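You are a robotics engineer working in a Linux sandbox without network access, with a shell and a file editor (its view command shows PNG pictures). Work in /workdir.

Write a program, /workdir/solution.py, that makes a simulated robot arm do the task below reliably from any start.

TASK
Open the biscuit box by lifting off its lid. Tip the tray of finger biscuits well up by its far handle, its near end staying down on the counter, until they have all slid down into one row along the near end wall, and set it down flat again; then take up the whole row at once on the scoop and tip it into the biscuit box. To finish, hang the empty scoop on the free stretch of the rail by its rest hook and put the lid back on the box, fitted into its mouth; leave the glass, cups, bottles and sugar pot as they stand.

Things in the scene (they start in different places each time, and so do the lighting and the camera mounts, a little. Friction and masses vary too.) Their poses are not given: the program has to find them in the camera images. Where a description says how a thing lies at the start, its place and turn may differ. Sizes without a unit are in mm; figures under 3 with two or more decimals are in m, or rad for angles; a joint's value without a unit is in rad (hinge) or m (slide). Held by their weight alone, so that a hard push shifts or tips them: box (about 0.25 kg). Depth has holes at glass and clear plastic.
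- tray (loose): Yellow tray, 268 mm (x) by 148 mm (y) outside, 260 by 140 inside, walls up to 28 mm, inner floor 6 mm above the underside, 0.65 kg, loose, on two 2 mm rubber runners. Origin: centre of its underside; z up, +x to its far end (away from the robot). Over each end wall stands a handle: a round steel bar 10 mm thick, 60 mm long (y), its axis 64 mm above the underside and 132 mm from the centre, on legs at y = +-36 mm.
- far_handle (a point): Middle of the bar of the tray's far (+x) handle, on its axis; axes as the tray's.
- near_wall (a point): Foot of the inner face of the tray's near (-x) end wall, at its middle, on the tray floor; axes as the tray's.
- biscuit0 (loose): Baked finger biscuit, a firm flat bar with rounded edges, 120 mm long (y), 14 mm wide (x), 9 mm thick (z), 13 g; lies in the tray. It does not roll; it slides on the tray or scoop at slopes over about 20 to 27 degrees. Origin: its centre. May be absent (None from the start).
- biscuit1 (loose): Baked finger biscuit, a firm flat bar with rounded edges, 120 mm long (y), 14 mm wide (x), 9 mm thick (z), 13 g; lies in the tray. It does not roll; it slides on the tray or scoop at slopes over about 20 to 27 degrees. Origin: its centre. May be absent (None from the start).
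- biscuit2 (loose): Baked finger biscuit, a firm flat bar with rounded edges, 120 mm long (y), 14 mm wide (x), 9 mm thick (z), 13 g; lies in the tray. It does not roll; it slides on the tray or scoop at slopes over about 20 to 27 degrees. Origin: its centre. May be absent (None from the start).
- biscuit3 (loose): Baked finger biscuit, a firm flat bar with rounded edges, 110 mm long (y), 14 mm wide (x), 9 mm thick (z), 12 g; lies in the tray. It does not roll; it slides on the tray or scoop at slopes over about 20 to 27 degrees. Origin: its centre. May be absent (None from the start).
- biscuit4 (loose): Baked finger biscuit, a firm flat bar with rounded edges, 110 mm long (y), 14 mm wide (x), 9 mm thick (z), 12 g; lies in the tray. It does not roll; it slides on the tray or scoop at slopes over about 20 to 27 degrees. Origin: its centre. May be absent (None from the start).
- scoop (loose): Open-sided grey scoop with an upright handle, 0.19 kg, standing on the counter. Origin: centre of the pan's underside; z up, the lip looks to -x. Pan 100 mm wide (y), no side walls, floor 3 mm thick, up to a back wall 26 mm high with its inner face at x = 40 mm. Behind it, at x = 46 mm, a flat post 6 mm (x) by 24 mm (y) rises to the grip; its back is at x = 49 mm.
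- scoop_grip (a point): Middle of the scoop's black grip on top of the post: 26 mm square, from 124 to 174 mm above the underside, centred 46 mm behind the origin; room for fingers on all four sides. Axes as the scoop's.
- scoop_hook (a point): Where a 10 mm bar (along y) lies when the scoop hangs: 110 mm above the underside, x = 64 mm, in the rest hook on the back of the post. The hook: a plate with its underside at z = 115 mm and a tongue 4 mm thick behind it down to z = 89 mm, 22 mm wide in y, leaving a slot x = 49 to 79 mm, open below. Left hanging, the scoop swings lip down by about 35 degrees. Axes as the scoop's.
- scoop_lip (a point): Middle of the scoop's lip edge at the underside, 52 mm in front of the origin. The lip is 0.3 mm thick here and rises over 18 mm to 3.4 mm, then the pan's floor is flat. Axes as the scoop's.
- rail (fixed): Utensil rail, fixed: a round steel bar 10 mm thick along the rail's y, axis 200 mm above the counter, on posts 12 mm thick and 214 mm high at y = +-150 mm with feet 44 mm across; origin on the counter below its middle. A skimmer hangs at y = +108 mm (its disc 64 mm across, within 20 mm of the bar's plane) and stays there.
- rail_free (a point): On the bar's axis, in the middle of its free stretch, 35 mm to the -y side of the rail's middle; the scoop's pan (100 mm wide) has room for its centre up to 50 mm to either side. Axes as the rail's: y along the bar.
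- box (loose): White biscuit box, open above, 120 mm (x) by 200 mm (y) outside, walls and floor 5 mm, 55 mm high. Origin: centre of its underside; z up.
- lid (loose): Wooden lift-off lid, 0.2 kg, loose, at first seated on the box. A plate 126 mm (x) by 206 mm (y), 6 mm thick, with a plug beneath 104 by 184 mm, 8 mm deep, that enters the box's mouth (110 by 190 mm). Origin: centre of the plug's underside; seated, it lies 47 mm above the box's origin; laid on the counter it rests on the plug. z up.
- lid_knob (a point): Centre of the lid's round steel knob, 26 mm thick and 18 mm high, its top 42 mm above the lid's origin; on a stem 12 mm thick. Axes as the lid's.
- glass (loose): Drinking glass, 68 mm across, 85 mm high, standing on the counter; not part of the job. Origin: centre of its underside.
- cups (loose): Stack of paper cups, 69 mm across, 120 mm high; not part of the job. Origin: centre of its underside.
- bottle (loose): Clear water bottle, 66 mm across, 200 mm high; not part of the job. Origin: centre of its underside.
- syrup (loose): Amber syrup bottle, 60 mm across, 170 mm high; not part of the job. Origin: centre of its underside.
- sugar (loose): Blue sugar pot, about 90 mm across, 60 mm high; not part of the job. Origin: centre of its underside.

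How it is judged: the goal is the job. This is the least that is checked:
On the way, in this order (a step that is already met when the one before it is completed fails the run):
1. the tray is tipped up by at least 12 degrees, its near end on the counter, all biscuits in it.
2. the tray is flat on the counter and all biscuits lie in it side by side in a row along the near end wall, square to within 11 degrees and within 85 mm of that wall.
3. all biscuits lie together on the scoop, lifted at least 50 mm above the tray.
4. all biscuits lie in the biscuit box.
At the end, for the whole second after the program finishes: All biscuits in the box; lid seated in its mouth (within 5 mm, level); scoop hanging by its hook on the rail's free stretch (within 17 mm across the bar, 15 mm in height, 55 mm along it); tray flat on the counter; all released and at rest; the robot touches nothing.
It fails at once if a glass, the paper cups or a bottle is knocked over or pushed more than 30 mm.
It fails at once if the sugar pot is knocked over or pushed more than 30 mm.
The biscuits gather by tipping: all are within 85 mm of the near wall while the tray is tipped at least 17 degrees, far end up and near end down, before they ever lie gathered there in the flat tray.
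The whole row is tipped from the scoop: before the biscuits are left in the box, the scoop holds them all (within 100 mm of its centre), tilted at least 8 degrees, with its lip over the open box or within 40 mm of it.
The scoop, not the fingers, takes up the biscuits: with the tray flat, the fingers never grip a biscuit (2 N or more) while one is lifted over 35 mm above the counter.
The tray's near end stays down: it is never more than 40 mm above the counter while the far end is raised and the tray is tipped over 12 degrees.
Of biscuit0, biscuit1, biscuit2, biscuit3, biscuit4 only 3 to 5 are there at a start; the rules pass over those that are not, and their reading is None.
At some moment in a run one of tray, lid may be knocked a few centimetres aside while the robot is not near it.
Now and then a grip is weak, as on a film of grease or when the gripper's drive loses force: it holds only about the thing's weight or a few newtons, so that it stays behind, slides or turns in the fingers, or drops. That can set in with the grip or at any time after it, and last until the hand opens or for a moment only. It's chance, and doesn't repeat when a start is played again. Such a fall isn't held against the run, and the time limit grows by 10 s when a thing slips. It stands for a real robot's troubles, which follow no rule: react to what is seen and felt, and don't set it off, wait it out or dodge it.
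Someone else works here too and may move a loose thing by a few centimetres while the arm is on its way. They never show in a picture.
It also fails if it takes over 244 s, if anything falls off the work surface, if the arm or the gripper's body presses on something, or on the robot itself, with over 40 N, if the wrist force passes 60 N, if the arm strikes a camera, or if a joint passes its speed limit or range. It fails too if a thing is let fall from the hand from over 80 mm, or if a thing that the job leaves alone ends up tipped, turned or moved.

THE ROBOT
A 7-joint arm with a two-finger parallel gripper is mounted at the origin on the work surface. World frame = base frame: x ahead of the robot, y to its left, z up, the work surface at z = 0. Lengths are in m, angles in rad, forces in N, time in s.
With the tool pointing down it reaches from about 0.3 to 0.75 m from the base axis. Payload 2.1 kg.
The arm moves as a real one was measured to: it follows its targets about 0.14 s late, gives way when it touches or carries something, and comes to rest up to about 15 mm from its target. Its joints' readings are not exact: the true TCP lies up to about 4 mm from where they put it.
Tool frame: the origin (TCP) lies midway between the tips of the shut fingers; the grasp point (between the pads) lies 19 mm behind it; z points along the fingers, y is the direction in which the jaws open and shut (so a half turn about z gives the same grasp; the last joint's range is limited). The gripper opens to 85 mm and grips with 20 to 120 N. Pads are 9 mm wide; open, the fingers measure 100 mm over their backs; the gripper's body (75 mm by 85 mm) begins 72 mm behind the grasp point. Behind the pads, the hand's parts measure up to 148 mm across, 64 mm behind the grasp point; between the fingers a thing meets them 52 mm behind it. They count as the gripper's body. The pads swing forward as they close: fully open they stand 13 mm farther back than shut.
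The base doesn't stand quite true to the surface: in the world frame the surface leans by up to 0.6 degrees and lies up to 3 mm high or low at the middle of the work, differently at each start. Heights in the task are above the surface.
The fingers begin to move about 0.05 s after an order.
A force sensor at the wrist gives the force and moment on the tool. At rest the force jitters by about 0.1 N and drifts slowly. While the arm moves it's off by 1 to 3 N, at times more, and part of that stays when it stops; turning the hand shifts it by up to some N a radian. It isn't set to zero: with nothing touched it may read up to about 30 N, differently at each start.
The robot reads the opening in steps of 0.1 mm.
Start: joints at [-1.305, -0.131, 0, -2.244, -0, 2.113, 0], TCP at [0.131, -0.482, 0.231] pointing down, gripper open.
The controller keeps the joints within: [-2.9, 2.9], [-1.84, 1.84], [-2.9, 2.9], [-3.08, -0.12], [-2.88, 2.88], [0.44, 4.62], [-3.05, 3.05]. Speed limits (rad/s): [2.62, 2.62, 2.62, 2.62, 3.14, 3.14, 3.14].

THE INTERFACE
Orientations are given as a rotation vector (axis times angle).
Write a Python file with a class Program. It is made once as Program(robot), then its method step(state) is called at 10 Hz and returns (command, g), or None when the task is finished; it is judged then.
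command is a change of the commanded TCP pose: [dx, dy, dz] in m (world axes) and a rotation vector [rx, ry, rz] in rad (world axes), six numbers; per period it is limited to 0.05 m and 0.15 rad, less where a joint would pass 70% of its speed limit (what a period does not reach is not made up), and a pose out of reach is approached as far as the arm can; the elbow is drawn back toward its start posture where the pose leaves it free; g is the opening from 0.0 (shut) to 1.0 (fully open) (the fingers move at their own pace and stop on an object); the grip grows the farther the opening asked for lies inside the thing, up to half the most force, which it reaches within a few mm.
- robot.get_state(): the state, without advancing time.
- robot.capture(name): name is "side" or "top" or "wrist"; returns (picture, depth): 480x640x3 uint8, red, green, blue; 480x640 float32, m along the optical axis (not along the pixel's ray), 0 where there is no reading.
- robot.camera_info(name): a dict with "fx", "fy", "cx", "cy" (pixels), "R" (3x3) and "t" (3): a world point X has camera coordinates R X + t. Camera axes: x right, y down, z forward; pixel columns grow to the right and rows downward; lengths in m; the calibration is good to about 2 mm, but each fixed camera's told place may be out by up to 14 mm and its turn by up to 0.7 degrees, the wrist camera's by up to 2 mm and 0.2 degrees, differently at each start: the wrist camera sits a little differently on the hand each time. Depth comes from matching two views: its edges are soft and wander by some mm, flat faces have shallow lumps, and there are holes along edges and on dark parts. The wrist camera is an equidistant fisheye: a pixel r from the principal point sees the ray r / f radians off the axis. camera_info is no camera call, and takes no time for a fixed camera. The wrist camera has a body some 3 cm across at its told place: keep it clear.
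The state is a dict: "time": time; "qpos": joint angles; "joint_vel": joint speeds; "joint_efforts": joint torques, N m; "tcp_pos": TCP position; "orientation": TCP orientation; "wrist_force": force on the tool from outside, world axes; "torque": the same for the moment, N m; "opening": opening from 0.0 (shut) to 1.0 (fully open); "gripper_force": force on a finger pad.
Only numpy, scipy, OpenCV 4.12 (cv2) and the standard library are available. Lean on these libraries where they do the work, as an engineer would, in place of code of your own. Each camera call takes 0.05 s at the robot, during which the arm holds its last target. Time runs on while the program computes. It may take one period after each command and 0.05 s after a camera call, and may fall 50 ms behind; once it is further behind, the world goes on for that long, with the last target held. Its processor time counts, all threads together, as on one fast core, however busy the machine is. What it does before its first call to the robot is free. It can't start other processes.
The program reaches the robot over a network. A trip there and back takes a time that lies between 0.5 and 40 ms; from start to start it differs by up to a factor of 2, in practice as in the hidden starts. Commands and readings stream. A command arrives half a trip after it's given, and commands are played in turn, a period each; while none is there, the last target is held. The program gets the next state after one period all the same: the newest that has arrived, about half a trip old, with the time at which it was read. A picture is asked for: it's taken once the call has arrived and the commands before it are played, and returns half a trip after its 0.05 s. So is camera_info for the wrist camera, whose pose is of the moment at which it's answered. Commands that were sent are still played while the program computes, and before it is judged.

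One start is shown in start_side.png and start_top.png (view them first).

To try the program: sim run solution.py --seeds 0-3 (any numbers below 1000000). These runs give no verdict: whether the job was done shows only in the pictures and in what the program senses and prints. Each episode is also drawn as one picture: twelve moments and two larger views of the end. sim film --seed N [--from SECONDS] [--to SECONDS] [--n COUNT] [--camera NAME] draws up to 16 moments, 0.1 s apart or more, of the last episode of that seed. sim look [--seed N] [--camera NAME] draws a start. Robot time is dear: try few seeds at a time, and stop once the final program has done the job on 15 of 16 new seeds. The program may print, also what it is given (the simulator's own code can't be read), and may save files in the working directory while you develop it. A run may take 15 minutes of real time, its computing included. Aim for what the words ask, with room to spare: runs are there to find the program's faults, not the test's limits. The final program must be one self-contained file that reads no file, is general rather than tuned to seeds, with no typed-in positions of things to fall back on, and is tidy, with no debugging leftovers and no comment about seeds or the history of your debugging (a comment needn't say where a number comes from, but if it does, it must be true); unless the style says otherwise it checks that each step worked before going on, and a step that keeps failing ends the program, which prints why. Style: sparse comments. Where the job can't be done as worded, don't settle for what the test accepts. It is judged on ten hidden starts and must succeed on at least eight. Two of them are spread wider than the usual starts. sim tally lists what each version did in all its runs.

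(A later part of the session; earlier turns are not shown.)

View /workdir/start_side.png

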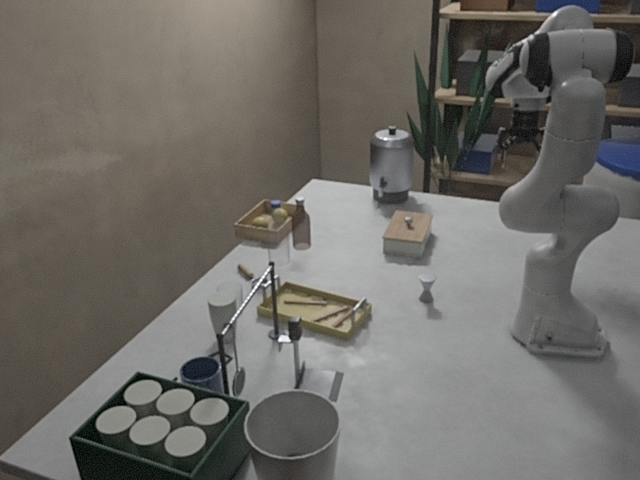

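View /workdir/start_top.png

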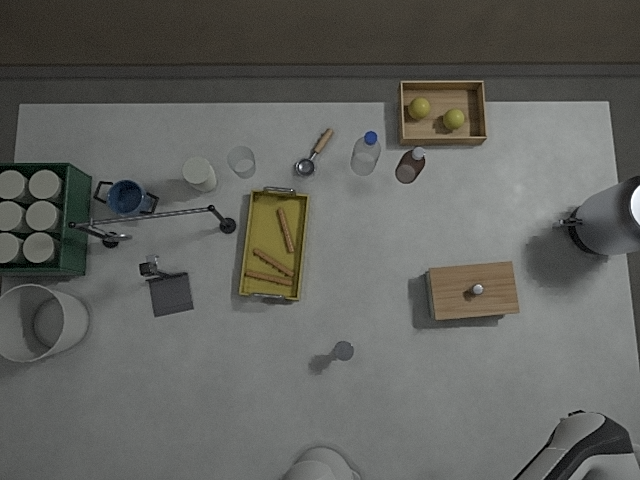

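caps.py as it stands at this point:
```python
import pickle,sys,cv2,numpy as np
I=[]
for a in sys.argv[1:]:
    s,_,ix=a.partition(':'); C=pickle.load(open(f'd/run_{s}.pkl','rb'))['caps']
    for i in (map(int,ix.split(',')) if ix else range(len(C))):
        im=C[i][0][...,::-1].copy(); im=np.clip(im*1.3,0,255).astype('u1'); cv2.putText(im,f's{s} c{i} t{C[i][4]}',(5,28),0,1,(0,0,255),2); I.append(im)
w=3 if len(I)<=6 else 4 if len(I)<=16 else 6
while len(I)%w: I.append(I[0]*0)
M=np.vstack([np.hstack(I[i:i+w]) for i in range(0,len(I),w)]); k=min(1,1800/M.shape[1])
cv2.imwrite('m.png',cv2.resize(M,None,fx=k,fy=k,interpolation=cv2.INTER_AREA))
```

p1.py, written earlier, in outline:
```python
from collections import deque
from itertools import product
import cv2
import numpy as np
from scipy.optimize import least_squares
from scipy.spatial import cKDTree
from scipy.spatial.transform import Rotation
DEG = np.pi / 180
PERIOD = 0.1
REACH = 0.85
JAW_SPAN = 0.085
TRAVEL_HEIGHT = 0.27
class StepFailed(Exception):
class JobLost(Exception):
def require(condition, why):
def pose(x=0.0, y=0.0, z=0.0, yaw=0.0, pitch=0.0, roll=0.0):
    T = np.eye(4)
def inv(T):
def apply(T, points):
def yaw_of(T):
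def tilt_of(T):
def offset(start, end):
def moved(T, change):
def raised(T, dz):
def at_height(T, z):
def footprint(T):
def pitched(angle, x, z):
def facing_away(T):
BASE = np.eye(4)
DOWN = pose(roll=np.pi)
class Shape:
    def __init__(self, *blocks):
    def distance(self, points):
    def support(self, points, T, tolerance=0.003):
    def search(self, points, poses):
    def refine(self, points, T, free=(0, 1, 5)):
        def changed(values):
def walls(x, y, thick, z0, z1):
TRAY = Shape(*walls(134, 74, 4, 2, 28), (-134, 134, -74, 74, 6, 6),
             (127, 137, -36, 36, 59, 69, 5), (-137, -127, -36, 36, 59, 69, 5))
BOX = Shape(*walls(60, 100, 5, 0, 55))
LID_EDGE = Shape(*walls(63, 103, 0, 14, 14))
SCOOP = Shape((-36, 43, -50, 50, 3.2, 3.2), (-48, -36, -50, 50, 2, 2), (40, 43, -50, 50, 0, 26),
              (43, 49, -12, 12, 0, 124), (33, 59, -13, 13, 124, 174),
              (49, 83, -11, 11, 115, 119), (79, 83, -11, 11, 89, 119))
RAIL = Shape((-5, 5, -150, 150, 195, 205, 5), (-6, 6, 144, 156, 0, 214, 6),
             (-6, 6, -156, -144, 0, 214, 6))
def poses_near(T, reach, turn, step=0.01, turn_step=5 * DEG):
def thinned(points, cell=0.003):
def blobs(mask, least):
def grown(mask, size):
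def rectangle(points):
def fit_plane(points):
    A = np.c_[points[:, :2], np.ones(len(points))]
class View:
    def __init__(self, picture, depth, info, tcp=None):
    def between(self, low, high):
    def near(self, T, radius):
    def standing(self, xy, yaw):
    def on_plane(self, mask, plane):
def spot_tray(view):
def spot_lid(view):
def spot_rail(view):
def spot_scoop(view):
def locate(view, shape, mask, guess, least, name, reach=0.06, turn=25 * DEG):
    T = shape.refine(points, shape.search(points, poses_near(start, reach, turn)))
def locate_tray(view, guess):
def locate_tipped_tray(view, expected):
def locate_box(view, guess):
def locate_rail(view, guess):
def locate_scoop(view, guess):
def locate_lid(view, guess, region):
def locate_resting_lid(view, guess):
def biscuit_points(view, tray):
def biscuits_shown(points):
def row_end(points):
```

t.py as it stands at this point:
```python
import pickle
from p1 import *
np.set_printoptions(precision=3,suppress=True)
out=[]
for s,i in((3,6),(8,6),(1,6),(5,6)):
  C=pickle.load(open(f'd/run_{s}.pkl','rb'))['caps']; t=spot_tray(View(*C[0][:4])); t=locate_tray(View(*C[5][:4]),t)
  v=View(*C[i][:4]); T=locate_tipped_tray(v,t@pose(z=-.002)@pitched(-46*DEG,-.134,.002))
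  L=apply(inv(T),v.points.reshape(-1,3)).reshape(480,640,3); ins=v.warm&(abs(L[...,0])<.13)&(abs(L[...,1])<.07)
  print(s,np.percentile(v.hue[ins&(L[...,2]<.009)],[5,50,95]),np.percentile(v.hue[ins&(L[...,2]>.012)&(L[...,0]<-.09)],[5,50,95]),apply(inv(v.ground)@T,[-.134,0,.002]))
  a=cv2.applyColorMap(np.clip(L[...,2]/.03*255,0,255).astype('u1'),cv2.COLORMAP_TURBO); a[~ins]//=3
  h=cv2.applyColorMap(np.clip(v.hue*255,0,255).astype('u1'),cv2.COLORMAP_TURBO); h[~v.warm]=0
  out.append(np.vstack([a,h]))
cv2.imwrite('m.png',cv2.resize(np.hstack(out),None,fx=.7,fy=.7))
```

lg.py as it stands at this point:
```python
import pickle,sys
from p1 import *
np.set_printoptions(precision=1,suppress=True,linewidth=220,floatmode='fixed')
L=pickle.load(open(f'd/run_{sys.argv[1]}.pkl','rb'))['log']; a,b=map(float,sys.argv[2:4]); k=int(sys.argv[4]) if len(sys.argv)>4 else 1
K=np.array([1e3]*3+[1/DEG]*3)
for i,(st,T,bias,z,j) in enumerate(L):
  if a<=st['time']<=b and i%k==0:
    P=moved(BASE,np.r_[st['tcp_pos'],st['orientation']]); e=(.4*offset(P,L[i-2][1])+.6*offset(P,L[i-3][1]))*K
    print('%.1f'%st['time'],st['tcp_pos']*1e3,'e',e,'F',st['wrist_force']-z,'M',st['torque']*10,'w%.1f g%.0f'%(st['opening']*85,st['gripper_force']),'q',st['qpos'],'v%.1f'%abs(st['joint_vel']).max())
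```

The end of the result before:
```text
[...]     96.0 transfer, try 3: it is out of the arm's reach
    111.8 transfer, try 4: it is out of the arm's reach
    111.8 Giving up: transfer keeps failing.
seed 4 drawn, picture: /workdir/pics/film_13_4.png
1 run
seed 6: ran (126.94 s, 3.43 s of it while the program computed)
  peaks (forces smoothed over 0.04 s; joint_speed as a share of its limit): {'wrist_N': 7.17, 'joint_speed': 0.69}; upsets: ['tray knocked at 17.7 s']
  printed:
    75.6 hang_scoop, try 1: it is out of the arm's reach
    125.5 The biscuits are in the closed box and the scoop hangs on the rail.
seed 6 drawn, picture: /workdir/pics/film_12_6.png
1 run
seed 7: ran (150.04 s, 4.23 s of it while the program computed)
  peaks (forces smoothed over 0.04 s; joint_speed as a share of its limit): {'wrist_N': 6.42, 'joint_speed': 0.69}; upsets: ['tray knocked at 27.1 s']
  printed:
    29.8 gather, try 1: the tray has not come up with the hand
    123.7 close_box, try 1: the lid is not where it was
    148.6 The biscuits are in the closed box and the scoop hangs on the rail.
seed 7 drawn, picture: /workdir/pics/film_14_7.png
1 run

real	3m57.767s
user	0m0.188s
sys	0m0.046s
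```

```bash
cd /workdir; grep -v biscuits_shown d/run_7.txt; for s in 3 4 6; do echo; grep -E "spot|lean|carry|##|box|strays|feel|tipped" d/run_$s.txt | head -42; done; python3 caps.py 7
```

View /workdir/m.png

```text
0.0 > survey []
0.1 c0 spot_tray [571.8  85.5   2.1  -3.   -0.7   0.4]
0.1 c0 spot_rail [567.6 372.1   4.1  -7.8  -0.7   0.5]
0.1 c0 spot_scoop [415.9 415.2   2.4  20.   -0.8   0.1]
0.1 c0 spot_lid [ 585.9 -274.1   -0.3   -8.2   -0.7    0.5]
0.1 > open_box []
0.1 > pick_lid []
3.5 c1 locate_lid [ 577.8 -261.7   46.8   -8.7   -0.2    0.9]
5.5 c2 locate_lid [ 577.7 -262.8   47.1   -8.6   -0.3    0.9]
7.2    reach None w 60.0 0 F [-0.1 -0.   0.1] err [ 0.5 -0.3  0.1 -0.  -0.   0. ]
7.7    grip None w 22.8 62 F [-0.4  0.1  0.7] err [-0.6  0.3 -0.8  0.   0.1  0. ]
8.4 > park_lid []
8.4 > carry [array([ 380. , -270. ,   85. ,   -8.2,    0. ,    0. ]), 135.0]
12.1    feel_down -0.4 w 22.8 63 F [-0.5  0.3  5.2] err [-1.5  0.8  0.  -0.   0.2 -0.1]
14.2 c3 locate_lid [ 382.2 -268.6   -1.4   -8.2   -0.3    0.9]
14.2 > gather []
14.2 > inspect_tray []
17.9 c4 locate_tray [567.1  88.9   2.   -3.3   0.1   0.8]
17.9 c4 separate_biscuits [[4.0, -2.0, -18.0], [-72.0, -8.0, -42.0], [40.0, -10.0, -22.0], [82.0, 10.0, -18.0]]
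17.9 > tip_tray []
20.2 c5 locate_tray [567.7  88.    3.9  -3.4   0.1   0.8]
22.9    reach None w 45.0 0 F [-0.   0.3 -0.2] err [-0.5 -0.   0.9 -0.   0.   0. ]
24.2    grip None w 8.1 24 F [-0.2 -0.  -0.2] err [-0.5 -0.1  0.4 -0.  -0.1 -0. ]
24.2 > tip_to [np.float64(802.9), 2800.0]
27.6 c6 locate_tipped_tray [519.7  63.4   2.1  -3.3  -0.    0.8] vs [-74.2 -27.4 -62.    0.2  45.9   0.1]
27.6 c6 row_end 231.3
27.6 > tip_to [np.float64(925.0), 1000.0]
29.8 ## gather, try 1: the tray has not come up with the hand
29.8 > recover []
29.8 > lower_tray []
29.8 > tip_to [52.4, 3000.0]
34.2    feel_down -4.9 w 7.6 0 F [-0.2  0.   0.4] err [-0.1  0.   0.  -0.  -0.   0. ]
36.0 > gather []
36.0 > inspect_tray []
38.6 c8 locate_tray [519.5  64.7   1.9  -3.3   0.1   0.9]
38.6 c8 separate_biscuits [[16.0, 4.0, -18.0], [-62.0, -4.0, -42.0], [50.0, -6.0, -22.0], [82.0, 0.0, -18.0]]
38.6 > tip_tray []
40.9 c9 locate_tray [520.3  64.1   3.   -3.4   0.    0.9]
42.5    reach None w 45.0 0 F [-0.3 -0.  -0.7] err [ 0.2  0.1  0.1 -0.  -0.  -0.1]
43.8    grip None w 8.1 24 F [-1.4 -0.1  1.7] err [-0.5 -0.1 -0.1 -0.1  0.1 -0.1]
43.8 > tip_to [np.float64(802.9), 2800.0]
47.4 c10 locate_tipped_tray [483.4  64.3  97.   -4.  -45.9   1.2] vs [-2.1 -0.6  0.6  0.2  0.1  0.1]
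47.4 c10 row_end 56.0
47.4 > lower_tray []
47.4 > tip_to [52.4, 3000.0]
51.9    feel_down 0.7 w 8.1 24 F [-4.1 -0.1  6.1] err [-1.  -0.1  0.  -0.   0.1 -0. ]
53.0 > inspect_tray []
55.5 c11 locate_tray [520.   64.8   1.5  -3.2   0.1   0.9]
55.5 c11 row_end 55.5
55.5 > find_rail []
58.5 c12 locate_rail [array([564.7, 372.4,   5.1,  -8. ,   0. ,   0.8]), 1]
58.5 > transfer []
58.5 > pick_scoop []
60.3 c13 locate_scoop [417.6 423.1   4.6  15.5  -0.2   0.7]
60.3 lean -3.0
62.0 c14 locate_scoop [418.5 422.6   4.5  15.1  -0.2   0.7]
63.9    reach None w 60.0 0 F [-0.1  0.3 -0.3] err [-0.2 -0.2 -0.9  0.  -0.   0. ]
64.3    grip None w 24.6 59 F [-0.1 -0.1 -0.2] err [-0.8 -0.3 -1.2 -0.   0.1  0. ]
66.2 c15 locate_held_scoop [417.1 421.1  51.   15.6  -0.1   0.5] vs [-0.4 -0.8 -0.9  0.8  0.1 -0.1]
66.2 > load_scoop []
66.2 > carry [array([510.9,  63.4, 126.5,  -3.2,   0.1,   0.9]), 110.0]
70.7 c16 locate_held_scoop [513.1  65.8 126.9  -3.4   0.5   0.8] vs [-2.5  2.2 -0.  -0.2  0.1  0. ]
70.7 c16 locate_tray [521.3  63.4   2.   -3.2  -0.2   0.9]
70.7 c16 row_end 54.8
70.7 c16 row_end 54.8
70.7 > scoop_up [-52.0]
74.4    feel_down -0.5 w 24.6 60 F [0.3 0.  3.4] err [-0.2  0.   0.  -0.   0.1 -0. ]
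81.7 > carry [array([511.7,  62. , 127. ,  -3.2,  -0.2,   0.9]), 110.0]
83.0 c17 locate_held_scoop [510.6  63.6 129.4  -5.3   1.    0.7] vs [ 1.1  1.9  0.6 -2.3  1.1 -0.2]
83.0 c17 locate_tray [516.5  63.2   2.1  -3.4  -0.2   0.9]
83.0 > pour []
83.0 > carry [array([ 605.7, -277. ,  125. ,   -8.2,    5. ,    0. ]), 110.0, 150.0]
86.9 c18 locate_held_scoop [ 611.5 -279.   123.7   -5.6    3.4    1.3] vs [ 1.7 -4.  -0.5  2.6 -1.3  0.3]
86.9 c18 locate_box [ 580.1 -260.9    0.3   -8.4   -0.3    1. ]
94.2 > check_box []
94.2 > carry [array([ 601.2, -114.4,  112.9,   -8.4,   -0.3,    1. ]), 110.0]
96.9 c19 locate_held_scoop [ 605.1 -116.   112.5   -8.7    0.1    0.9] vs [-1.   0.1  0.2 -0.3  0.3  0.1]
96.9 c19 locate_box [ 578.4 -262.7   -1.    -8.4   -0.2    0.9]
96.9 c19 biscuits_in_box [np.float64(3843.3), np.float64(18.6)]
96.9 c19 strays 0
96.9 > hang_scoop []
96.9 > carry [array([421. , 355.5, 129.6,  -8. ,   0. ,   0.8]), 110.0]
102.5 c20 locate_held_scoop [463.3 345.5  98.4  -8.4 -20.5   0.9] vs [-0.2 -0.4  0.2 -0.  -0.  -0. ]
109.6    feel_down -1.8 w 24.5 61 F [-2.  -0.3  2.3] err [ 0.3 -0.8  0.  -0.1  0.2 -0. ]
111.5 c21 locate_held_scoop [562.7 337.   70.2  -9.  -34.9   1. ] vs [ 1.2  0.5 -4.3 -0.4 -1.9 -0.2]
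111.5 > close_box []
111.5 > pick_lid []
114.5 c22 locate_lid [ 381.6 -266.8   -2.1   -8.    -0.1    0.9]
116.5 c23 locate_lid [ 381.8 -269.    -0.9   -8.1   -0.3    0.9]
119.4    reach None w 60.0 0 F [-0.1  0.2 -0.1] err [-0.9  1.4  1.4 -0.1  0.  -0.6]
119.9    grip None w 23.0 63 F [-0.8  0.7  3.3] err [ 0.1  1.1  1.8 -0.  -0.  -0.9]
120.6 > carry [array([ 627.9, -270. ,  135. ,   -8.4,    0. ,    0. ]), 135.0]
123.7 ## close_box, try 1: the lid is not where it was
123.7 > recover []
124.3 > park_lid []
124.3 > carry [array([ 380. , -270. ,   85. ,   -8.2,    0. ,    0. ]), 135.0]
128.7    feel_down -2.4 w 23.0 63 F [-1.1 -0.   5. ] err [-1.3  0.9  0.  -0.   0.2 -0.1]
130.4 > close_box []
130.4 > pick_lid []
132.4 c25 locate_lid [ 382.9 -267.2   -1.4   -8.9   -0.3    0.9]
134.4 c26 locate_lid [ 381.6 -269.5   -1.    -8.9   -0.3    0.8]
137.3    reach None w 60.0 0 F [-0.2 -0.1  0.1] err [-0.8  0.4  1.1 -0.1 -0.   0. ]
137.8    grip None w 23.0 62 F [-0.8  0.4  2.7] err [-0.3  0.1  1.3 -0.1  0.   0. ]
138.6 > carry [array([ 627.9, -270. ,  135. ,   -8.4,    0. ,    0. ]), 135.0]
141.7 c27 locate_lid [ 629.8 -272.9  136.8   -9.5    0.2   -0.4]
141.7 c27 locate_box [ 579.  -262.7    0.3   -8.7   -0.3    0.9]
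146.7    feel_down 0.1 w 23.0 62 F [-0.6 -0.   1.3] err [-0.1  0.1  0.  -0.1  0.1  0. ]
148.6 c28 locate_lid [ 580.1 -261.1   47.3   -7.6   -0.3    0.9]
148.6 ## The biscuits are in the closed box and the scoop hangs on the rail.

0.1 c0 spot_tray [592.3  24.1   1.9  22.6  -0.2  -0.4]
0.1 c0 spot_rail [ 509.  -412.5    4.    -8.8   -0.4   -0.3]
0.1 c0 spot_scoop [ 377.7 -336.7    2.8    0.    -0.3   -0.3]
0.1 c0 spot_lid [525.8 334.   -0.3   5.5  -0.3  -0.4]
0.1 > open_box []
9.4 > carry [array([320. , 330. ,  85. ,   5.5,   0. ,   0. ]), 135.0]
13.2    feel_down -2.5 w 22.8 62 F [-0.7 -0.6  4.7] err [-1.7 -1.7  0.  -0.1  0.2 -0. ]
28.1 c6 locate_tipped_tray [544.6  19.   93.2  21.7 -45.9   0.5] vs [-3.9  0.3  1.8 -0.3  0.6 -0.2]
32.5    feel_down 2.8 w 8.1 23 F [-3.4 -0.9  5.7] err [-0.3  0.6  0.   0.1  0.  -0. ]
40.1 lean -6.0
45.9 > carry [array([572. ,  30.8, 124.8,  22. ,  -0.6,   0.3]), 110.0]
53.6    feel_down -1.3 w 24.6 59 F [-0.5 -0.1  3.5] err [-0.5 -0.2  0.   0.   0.1 -0. ]
61.2 > carry [array([572.2,  30.7, 124.9,  22. ,  -0.6,   0.2]), 110.0]
62.5 > carry [array([545.7, 335.9, 125. ,   5.5,   5. ,   0. ]), 110.0, 150.0]
65.9 c14 locate_box [520.  335.7   0.5   5.2  -0.4   0.3]
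73.2 > check_box []
73.2 > carry [array([533. , 185.7, 109.7,   5.2,  -0.4,   0.3]), 110.0]
75.3 c15 locate_box [520.7 336.    0.6   5.2  -0.4   0.4]
75.3 c15 biscuits_in_box [np.float64(4705.2), np.float64(18.8)]
75.3 c15 strays 0
75.3 > carry [array([ 366.3, -411.7,  121.1,   -9.3,   -0.7,    0.6]), 110.0]
75.3 ## hang_scoop, try 1: it is out of the arm's reach
75.3 > carry [array([ 377.7, -336.7,  112.8,    0. ,   -0.3,   -0.3]), 110.0]
75.3 ## hang_scoop, try 2: it is out of the arm's reach
75.3 > carry [array([ 377.7, -336.7,  112.8,    0. ,   -0.3,   -0.3]), 110.0]
75.3 ## hang_scoop, try 3: it is out of the arm's reach
75.3 > carry [array([ 377.7, -336.7,  112.8,    0. ,   -0.3,   -0.3]), 110.0]
75.3 ## hang_scoop, try 4: it is out of the arm's reach
75.3 ## Giving up: hang_scoop keeps failing.

0.1 c0 spot_tray [548.  -81.5  -6.3 -20.6   0.5  -0.1]
0.1 c0 spot_rail [534.9 392.8  -5.8   2.2   0.5   0.1]
0.1 c0 spot_scoop [402.4 370.8  -4.6  20.    0.5   0.2]
0.1 c0 spot_lid [ 614.9 -375.6   -7.2    8.6    0.5    0.1]
0.1 > open_box []
8.1 > carry [array([ 420. , -450. ,   85. ,    8.6,    0. ,    0. ]), 135.0]
11.8    feel_down 3.8 w 23.0 63 F [-0.4  0.4  3.5] err [-1.5  1.1  0.  -0.   0.1 -0. ]
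28.5 c6 locate_tipped_tray [513.2 -67.5  96.5 -19.8 -45.2   0. ] vs [-4.  -1.2  1.8  0.1  0.4  0.1]
32.9    feel_down 2.7 w 8.1 24 F [-3.9  0.8  6.1] err [-0.8  0.4  0.  -0.   0.2  0. ]
41.4 lean -6.0
47.5 > carry [array([542.2, -76.1, 127.4, -19.8,   0.4,   0.1]), 110.0]
55.6    feel_down -0.7 w 24.6 59 F [ 0.2 -0.1  4.4] err [-3.6  0.7  0.   0.   0.1  0. ]
62.3 > carry [array([542.5, -76.4, 126.9, -19.8,   0.5,   0.1]), 110.0]
63.6 > carry [array([ 634.7, -372.6,  125. ,    8.6,    5. ,    0. ]), 110.0, 150.0]
64.0 ## transfer, try 1: it is out of the arm's reach
64.0 > carry [array([559.5, -83. , 118. , -19.6,   0.4,   0.1]), 110.0]
67.9    feel_down -0.1 w 24.6 59 F [-0.4 -0.6  2.5] err [-0.2  0.8  0.   0.2  0.1 -0.1]
71.4 lean -6.0
77.5 > carry [array([538.2, -75.7, 127.1, -19.6,   0.4,   0.1]), 110.0]
79.7 > carry [array([ 634.7, -372.6,  125. ,    8.6,    5. ,    0. ]), 110.0, 150.0]
80.1 ## transfer, try 2: it is out of the arm's reach
80.1 > carry [array([559.8, -82.9, 117.9, -19.7,   0.4,   0.1]), 110.0]
84.2    feel_down -0.0 w 24.6 59 F [-1.  -0.1  3.3] err [-0.5  0.5  0.   0.1  0.1 -0.1]
87.7 lean -6.0
93.8 > carry [array([538.5, -75.6, 127.1, -19.7,   0.4,   0.1]), 110.0]
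95.6 > carry [array([ 634.7, -372.6,  125. ,    8.6,    5. ,    0. ]), 110.0, 150.0]
96.0 ## transfer, try 3: it is out of the arm's reach
96.0 > carry [array([559.3, -83. , 118. , -19.6,   0.4,   0.1]), 110.0]
100.1    feel_down -0.0 w 24.6 59 F [-0.7 -0.2  3.9] err [-0.2  0.1  0.   0.   0.1 -0. ]
103.6 lean -6.0
109.6 > carry [array([538. , -75.6, 127.1, -19.6,   0.4,   0.1]), 110.0]
111.4 > carry [array([ 634.7, -372.6,  125. ,    8.6,    5. ,    0. ]), 110.0, 150.0]
111.8 ## transfer, try 4: it is out of the arm's reach
111.8 ## Giving up: transfer keeps failing.

0.1 c0 spot_tray [ 567.  -120.8    4.3   11.     0.3   -0.2]
0.1 c0 spot_rail [539.6 217.    2.7  -4.4   0.2  -0.3]
0.1 c0 spot_scoop [404.6 266.1   3.  -20.    0.1  -0.4]
0.1 c0 spot_lid [ 519.  -427.8    6.2  -10.8    0.2   -0.3]
0.1 > open_box []
8.1 > carry [array([ 340. , -410. ,   85. ,  -10.8,    0. ,    0. ]), 135.0]
11.6    feel_down 4.9 w 22.8 62 F [-0.3 -0.1  2.8] err [-1.3  1.2  0.  -0.   0.1 -0. ]
27.3 c6 locate_tipped_tray [539.4 -61.3  98.5   9.8 -45.3   0.6] vs [-3.1 -0.8  1.4 -0.3  0.2 -0.4]
31.7    feel_down 1.8 w 8.1 23 F [-3.2  0.1  5.3] err [-1.3 -0.1  0.   0.   0.2 -0. ]
39.8 lean -6.0
45.6 > carry [array([570. , -54.5, 128.8,  10.6,   0.4,   0.5]), 110.0]
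53.9    feel_down -0.1 w 24.6 59 F [-0.2 -0.1  4.3] err [-1.6 -0.   0.  -0.   0.1 -0. ]
60.5 > carry [array([569.5, -53.2, 128.4,  10.5,   0.4,   0.6]), 110.0]
62.2 > carry [array([ 538.7, -431.5,  125. ,  -10.8,    5. ,   -0. ]), 110.0, 150.0]
66.3 c14 locate_box [ 518.  -406.9    4.   -10.3    0.3    0.4]
73.5 > check_box []
73.5 > carry [array([ 545.2, -260. ,  114.9,  -10.3,    0.3,    0.4]), 110.0]
75.6 c15 locate_box [ 516.6 -407.2    2.6  -10.2    0.4    0.4]
75.6 c15 biscuits_in_box [np.float64(3066.1), np.float64(18.1)]
75.6 c15 strays 0
75.6 > carry [array([396.4, 201. , 130.4,  -5.2,   0.7,   0.3]), 110.0]
75.6 ## hang_scoop, try 1: it is out of the arm's reach
75.6 > carry [array([404.6, 266.1, 113. , -20. ,   0.1,  -0.4]), 110.0]
83.7    feel_down 2.2 w 24.5 63 F [-0.5 -0.5  3.8] err [-0.7  0.   0.  -0.   0.1  0. ]
86.7 lean -6.0
92.8 > carry [array([396.4, 201. , 130.4,  -5.2,   0.7,   0.3]), 110.0]
103.1    feel_down -0.9 w 24.6 59 F [-2.  -0.1  2.3] err [-0.2 -0.4  0.   0.1  0.4  0. ]
105.5 > close_box []
115.1 > carry [array([ 565.8, -416.1,  100. ,  -10.2,    0. ,    0. ]), 135.0]
118.0 c23 locate_box [ 517.1 -407.9    4.1  -10.4    0.3    0.3]
123.5    feel_down 0.2 w 22.9 62 F [-0.   0.2  1.6] err [ 1.2 -1.1  0.  -0.   0.1 -0.1]
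125.5 ## The biscuits are in the closed box and the scoop hangs on the rail.
```

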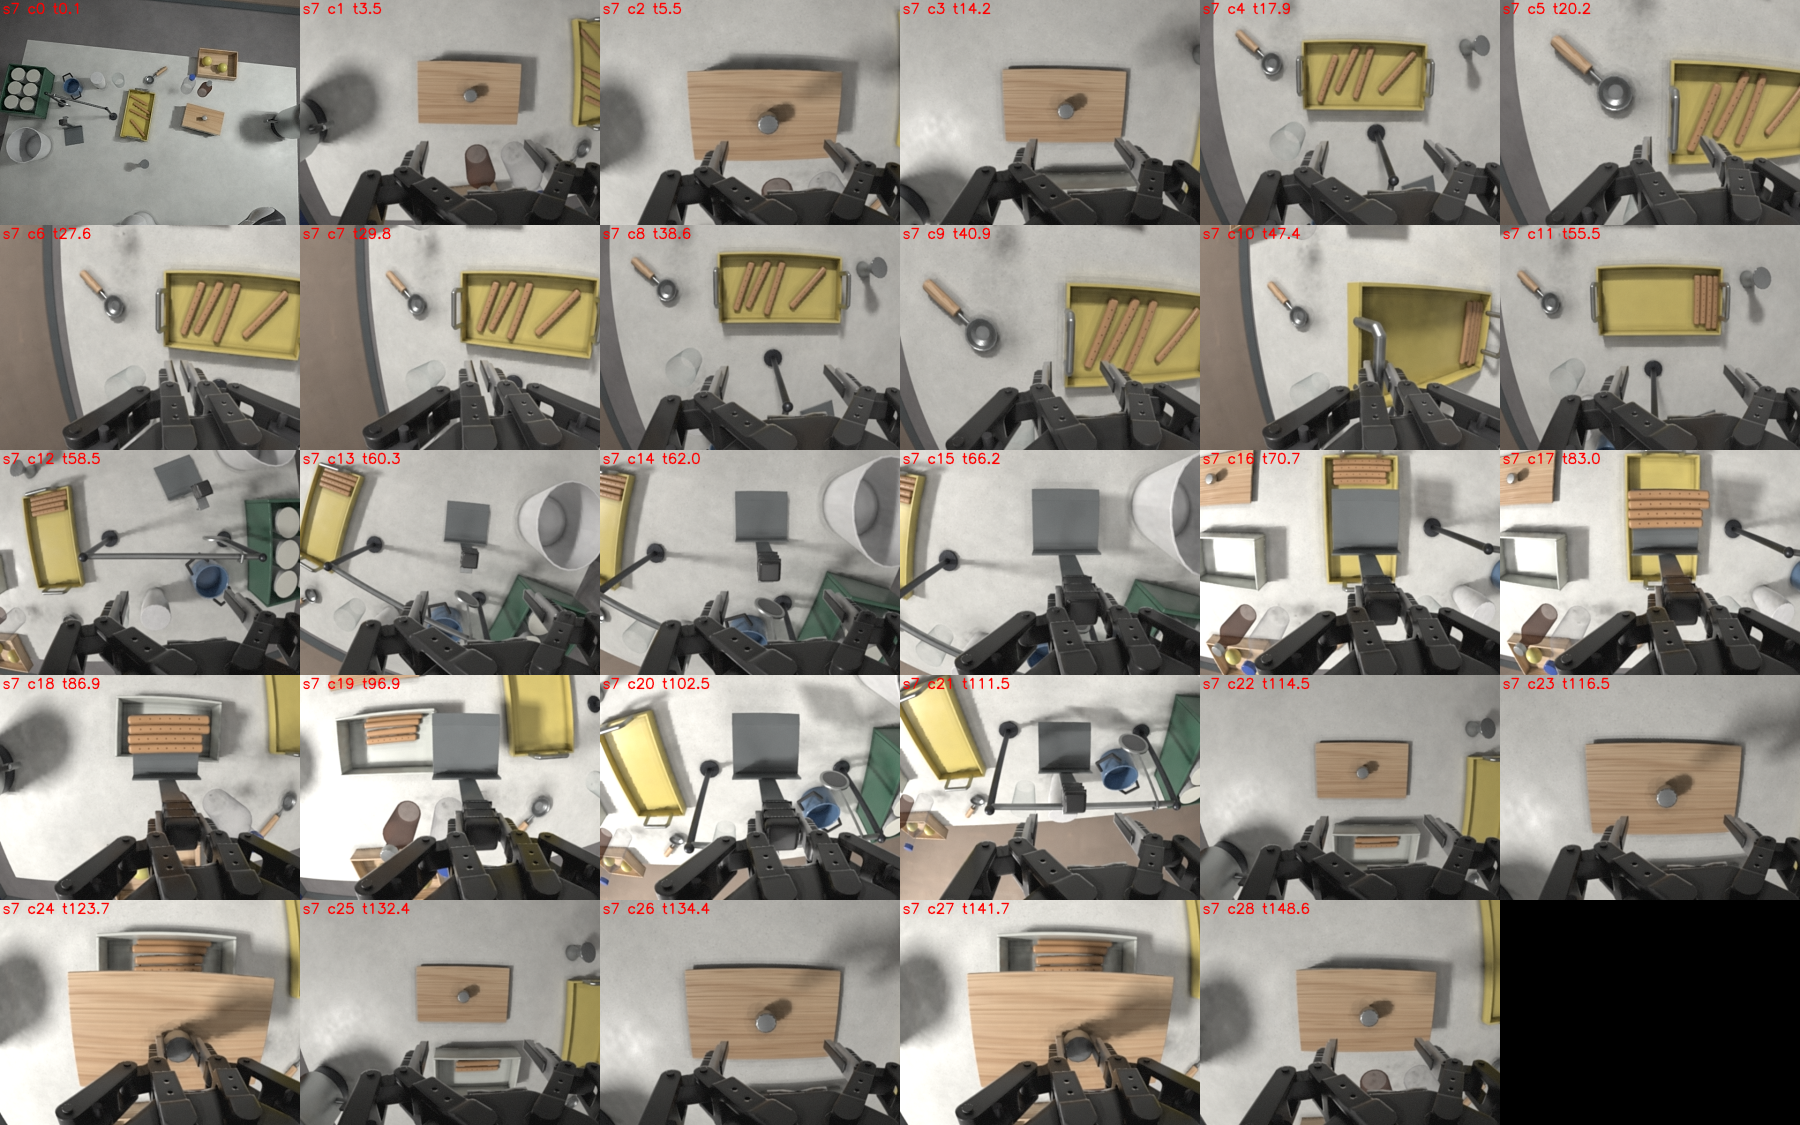

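```bash
cd /workdir; cat > t.py <<'E'
import pickle
from p1 import *
np.set_printoptions(precision=3,suppress=True)
out=[]
for s in(3,6,4,7):
  C=pickle.load(open(f'd/run_{s}.pkl','rb'))['caps']; v=View(*C[0][:4]); o=Obstacles(v); sc=spot_scoop(v)
  o.forget(sc @ pose(0.015), 0.085, 0.065, 0.19)
  im=np.zeros((500,800,3),'u1'); P=o.points[np.argsort(o.points[:,2])]
  col=cv2.applyColorMap(np.clip(P[:,2]/.3*255,0,255).astype('u1')[:,None],cv2.COLORMAP_TURBO)[:,0]
  for p,c in zip(P,col): cv2.circle(im,(int(400-p[1]*500),int(500-p[0]*500)),2,c.tolist(),-1)
  cv2.circle(im,(int(400-sc[1,3]*500),int(500-sc[0,3]*500)),25,(255,255,255)); out.append(im)
cv2.imwrite('m.png',np.vstack([np.hstack(out[:2]),np.hstack(out[2:])]))
for i in(24,27):
  v=View(*C[i][:4]); e=v.tcp@inv(pose(z=.019)@DOWN); L=apply(inv(e),v.points); region=abs(L[...,2]-.008)<.03
  pl=max(blobs(v.warm&region,3000),key=np.sum); P=fit_plane(v.points[pl][::11]); ab=apply(inv(P),v.points[pl])[:,2]
  print(pl.sum(),np.percentile(ab,[5,25,50,75,95]),np.percentile(L[pl][:,2],[5,25,50,75,95]),inv(e)@P)
E
python3 t.py; python3 lg.py 7 119.9 124 3 | cut -c1-130;python3 lg.py 7 24 27.5 2 | cut -c1-130
```

View /workdir/m.png

```text
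120.2 [ 381.7 -270.5   16.6] e [-0.1  1.2  4.6  0.1 -0.1 -0.4] F [-0.2  0.3 -2.4] M [-3.3  0.1 -2.0] w23.0 g62 q [-0.5  0.2 -0.1 -
120.5 [ 383.1 -269.8   31.6] e [-1.4  0.5  7.2  0.0 -0.0  0.0] F [ 0.1  0.1 -1.9] M [-3.4 -0.2 -2.0] w23.0 g62 q [-0.5  0.2 -0.1 -
120.8 [ 383.3 -269.9   53.3] e [-1.6  0.6 -3.6 -0.1  0.2  0.1] F [-0.2  0.2 -2.2] M [-3.6 -0.2 -2.1] w23.0 g62 q [-0.5  0.1 -0.1 -
121.1 [ 379.5 -266.4   88.0] e [ 2.1 -2.9  0.8 -0.5 -0.2 -0.0] F [ 0.1  0.0 -1.9] M [-3.4 -0.1 -2.0] w23.0 g62 q [-0.5  0.0 -0.1 -
121.4 [ 380.7 -266.2  147.2] e [ 0.9 -3.1 -4.1 -0.3  0.5 -0.1] F [ 0.3 -0.8 -0.5] M [-3.5 -0.2 -2.0] w23.0 g62 q [-0.5 -0.1 -0.1 -
121.7 [ 385.8 -265.1  159.9] e [ 3.6 -4.3 -5.9  0.2  0.8  0.1] F [-0.8  0.8 -1.7] M [-3.3  1.3 -2.1] w23.0 g62 q [-0.5 -0.1 -0.1 -
122.0 [ 435.7 -265.4  163.3] e [ 9.7 -4.1 -9.3  0.6  0.9  0.2] F [-1.1  0.4 -1.8] M [-3.3  1.0 -2.1] w23.0 g62 q [-0.5 -0.0 -0.0 -
122.3 [ 522.3 -265.5  161.6] e [ 8.8 -4.3 -7.6  0.3  0.5  0.1] F [ 0.4 -0.4 -1.8] M [-3.1 -0.4 -2.0] w23.0 g62 q [-0.5  0.2  0.0 -
122.6 [ 595.7 -266.2  155.1] e [ 8.0 -3.8 -1.1 -0.0  0.1 -0.1] F [ 1.2 -0.6 -1.8] M [-3.2 -1.4 -1.9] w23.0 g62 q [-0.5  0.4  0.0 -
122.9 [ 625.3 -270.3  150.3] e [ 2.6  0.3  3.7 -0.2 -0.1 -0.1] F [ 0.1  0.0 -2.1] M [-3.2 -0.9 -2.0] w23.0 g62 q [-0.4  0.5  0.0 -
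123.2 [ 630.2 -272.2  154.3] e [-2.3  2.2 -0.3 -0.1  0.0  0.0] F [-0.0  0.1 -1.9] M [-3.4 -0.3 -1.9] w23.0 g62 q [-0.4  0.5  0.0 -
123.5 [ 631.3 -270.6  154.8] e [-3.4  0.6 -0.8 -0.0  0.0  0.0] F [ 0.1  0.1 -2.1] M [-3.0 -0.2 -2.0] w23.0 g62 q [-0.4  0.5  0.0 -
123.8 [ 631.1 -271.0  154.7] e [-3.2  1.0 -0.7  0.1 -0.0  0.0] F [-0.1  0.2 -1.8] M [-3.1 -0.3 -2.0] w23.0 g62 q [-0.4  0.5  0.0 -
24.1 [700.0  79.6  46.3] e [-0.5 -0.1  0.4 -0.0 -0.1 -0.0] F [-0.3 -0.1 -0.2] M [-4.3  0.8  0.9] w8.3 g20 q [ 0.1  0.7  0.0 -1.6 -
24.3 [700.0  79.6  46.3] e [-0.5 -0.1  0.4 -0.0 -0.1 -0.0] F [-0.4  0.0 -0.1] M [-4.3  1.1  1.0] w8.1 g24 q [ 0.1  0.7  0.0 -1.6 -
24.5 [700.0  79.6  46.4] e [-0.9 -0.1  1.7  0.0 -0.1 -0.0] F [ 0.1 -0.0 -1.7] M [-4.4 -0.2  1.0] w8.1 g24 q [ 0.1  0.7  0.0 -1.6 -
24.7 [700.0  79.6  47.3] e [-2.5 -0.2  6.9  0.0 -0.1  0.0] F [-0.0 -0.3 -2.3] M [-4.5 -0.2  0.9] w8.4 g18 q [ 0.1  0.7  0.0 -1.6 -
24.9 [700.0  79.8  56.1] e [-5.7 -0.3  8.7  0.0  0.0 -0.0] F [ 0.9 -0.4 -3.2] M [-4.6 -2.7  1.0] w8.4 g15 q [ 0.1  0.7  0.0 -1.6 -
25.1 [698.9  80.4  78.1] e [-10.0  -0.8   1.3   0.0   0.2  -0.0] F [ 0.1 -0.2 -1.0] M [-4.2  0.2  1.0] w7.6 g0 q [ 0.1  0.6  0.0 -
25.3 [691.0  81.3 103.9] e [-9.7 -1.4 -6.6 -0.0  0.2 -0.1] F [ 0.5 -0.0  0.2] M [-4.3  0.3  1.0] w7.6 g0 q [ 0.1  0.6  0.0 -1.6 -0
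25.5 [677.8  81.4 123.4] e [-6.9 -1.2 -6.1  0.0  0.1 -0.2] F [ 0.3 -0.4 -0.5] M [-4.3  0.2  1.0] w7.6 g0 q [ 0.1  0.5  0.0 -1.6 -0
25.7 [663.6  81.2 141.0] e [-5.4 -0.6 -3.3  0.1  0.1 -0.3] F [ 0.9  0.0 -0.4] M [-4.2  0.2  0.9] w7.6 g0 q [ 0.1  0.5  0.0 -1.7  0
25.9 [649.2  82.4 159.8] e [-5.2 -1.2 -2.5 -0.1 -0.2 -0.6] F [ 0.4  0.2 -0.6] M [-4.4  0.6  0.9] w7.6 g0 q [ 0.1  0.4  0.0 -1.8  0
26.1 [636.6  85.2 177.7] e [-7.0 -3.4 -2.9 -0.5 -0.1 -1.1] F [ 0.3 -0.6 -0.3] M [-4.5  1.5  0.7] w7.6 g0 q [ 0.1  0.3  0.0 -1.9  0
26.3 [621.6  87.5 192.4] e [-5.8 -5.1 -2.6 -1.0 -0.3 -1.0] F [-0.9 -0.6 -0.3] M [-4.6  2.7  0.5] w7.6 g0 q [ 0.1  0.2  0.0 -2.0 -0
26.5 [604.9  86.8 203.4] e [-1.8 -3.8 -1.6 -0.7 -0.6 -0.8] F [-0.1 -0.2 -0.6] M [-4.5  3.8  0.1] w7.6 g0 q [ 0.1  0.1  0.0 -2.2 -0
26.7 [590.9  85.1 211.0] e [ 1.8 -1.6 -0.4 -0.4 -0.8 -0.6] F [-0.5  0.1 -0.2] M [-4.5  4.7 -0.1] w7.6 g0 q [ 0.1 -0.0  0.0 -2.3 -0
26.9 [581.5  83.1 215.4] e [ 4.0  0.8  0.7 -0.2 -0.8 -0.4] F [-0.5 -0.2  0.0] M [-4.4  5.2 -0.2] w7.6 g0 q [ 0.1 -0.1  0.0 -2.4 -0
27.1 [577.6  82.1 217.5] e [ 4.5  2.0  1.1 -0.0 -0.6 -0.1] F [-0.5 -0.3 -0.5] M [-4.3  5.5 -0.5] w7.6 g0 q [ 0.1 -0.1  0.0 -2.4 -0
27.3 [578.8  82.7 218.5] e [ 3.0  1.4  0.2 -0.0 -0.1  0.0] F [-0.1 -0.2 -0.7] M [-4.3  5.5 -0.5] w7.6 g0 q [ 0.1 -0.1  0.0 -2.4 -0
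27.5 [579.7  83.7 219.4] e [ 2.1  0.4 -0.6 -0.0  0.1  0.1] F [-0.3  0.1 -0.7] M [-4.2  5.5 -0.5] w7.6 g0 q [ 0.1 -0.1  0.0 -2.4 -0
Traceback (most recent call last):
  File "/workdir/t.py", line 15, in <module>
    pl=max(blobs(v.warm&region,3000),key=np.sum); P=fit_plane(v.points[pl][::11]); ab=apply(inv(P),v.points[pl])[:,2]
ValueError: max() iterable argument is empty
```

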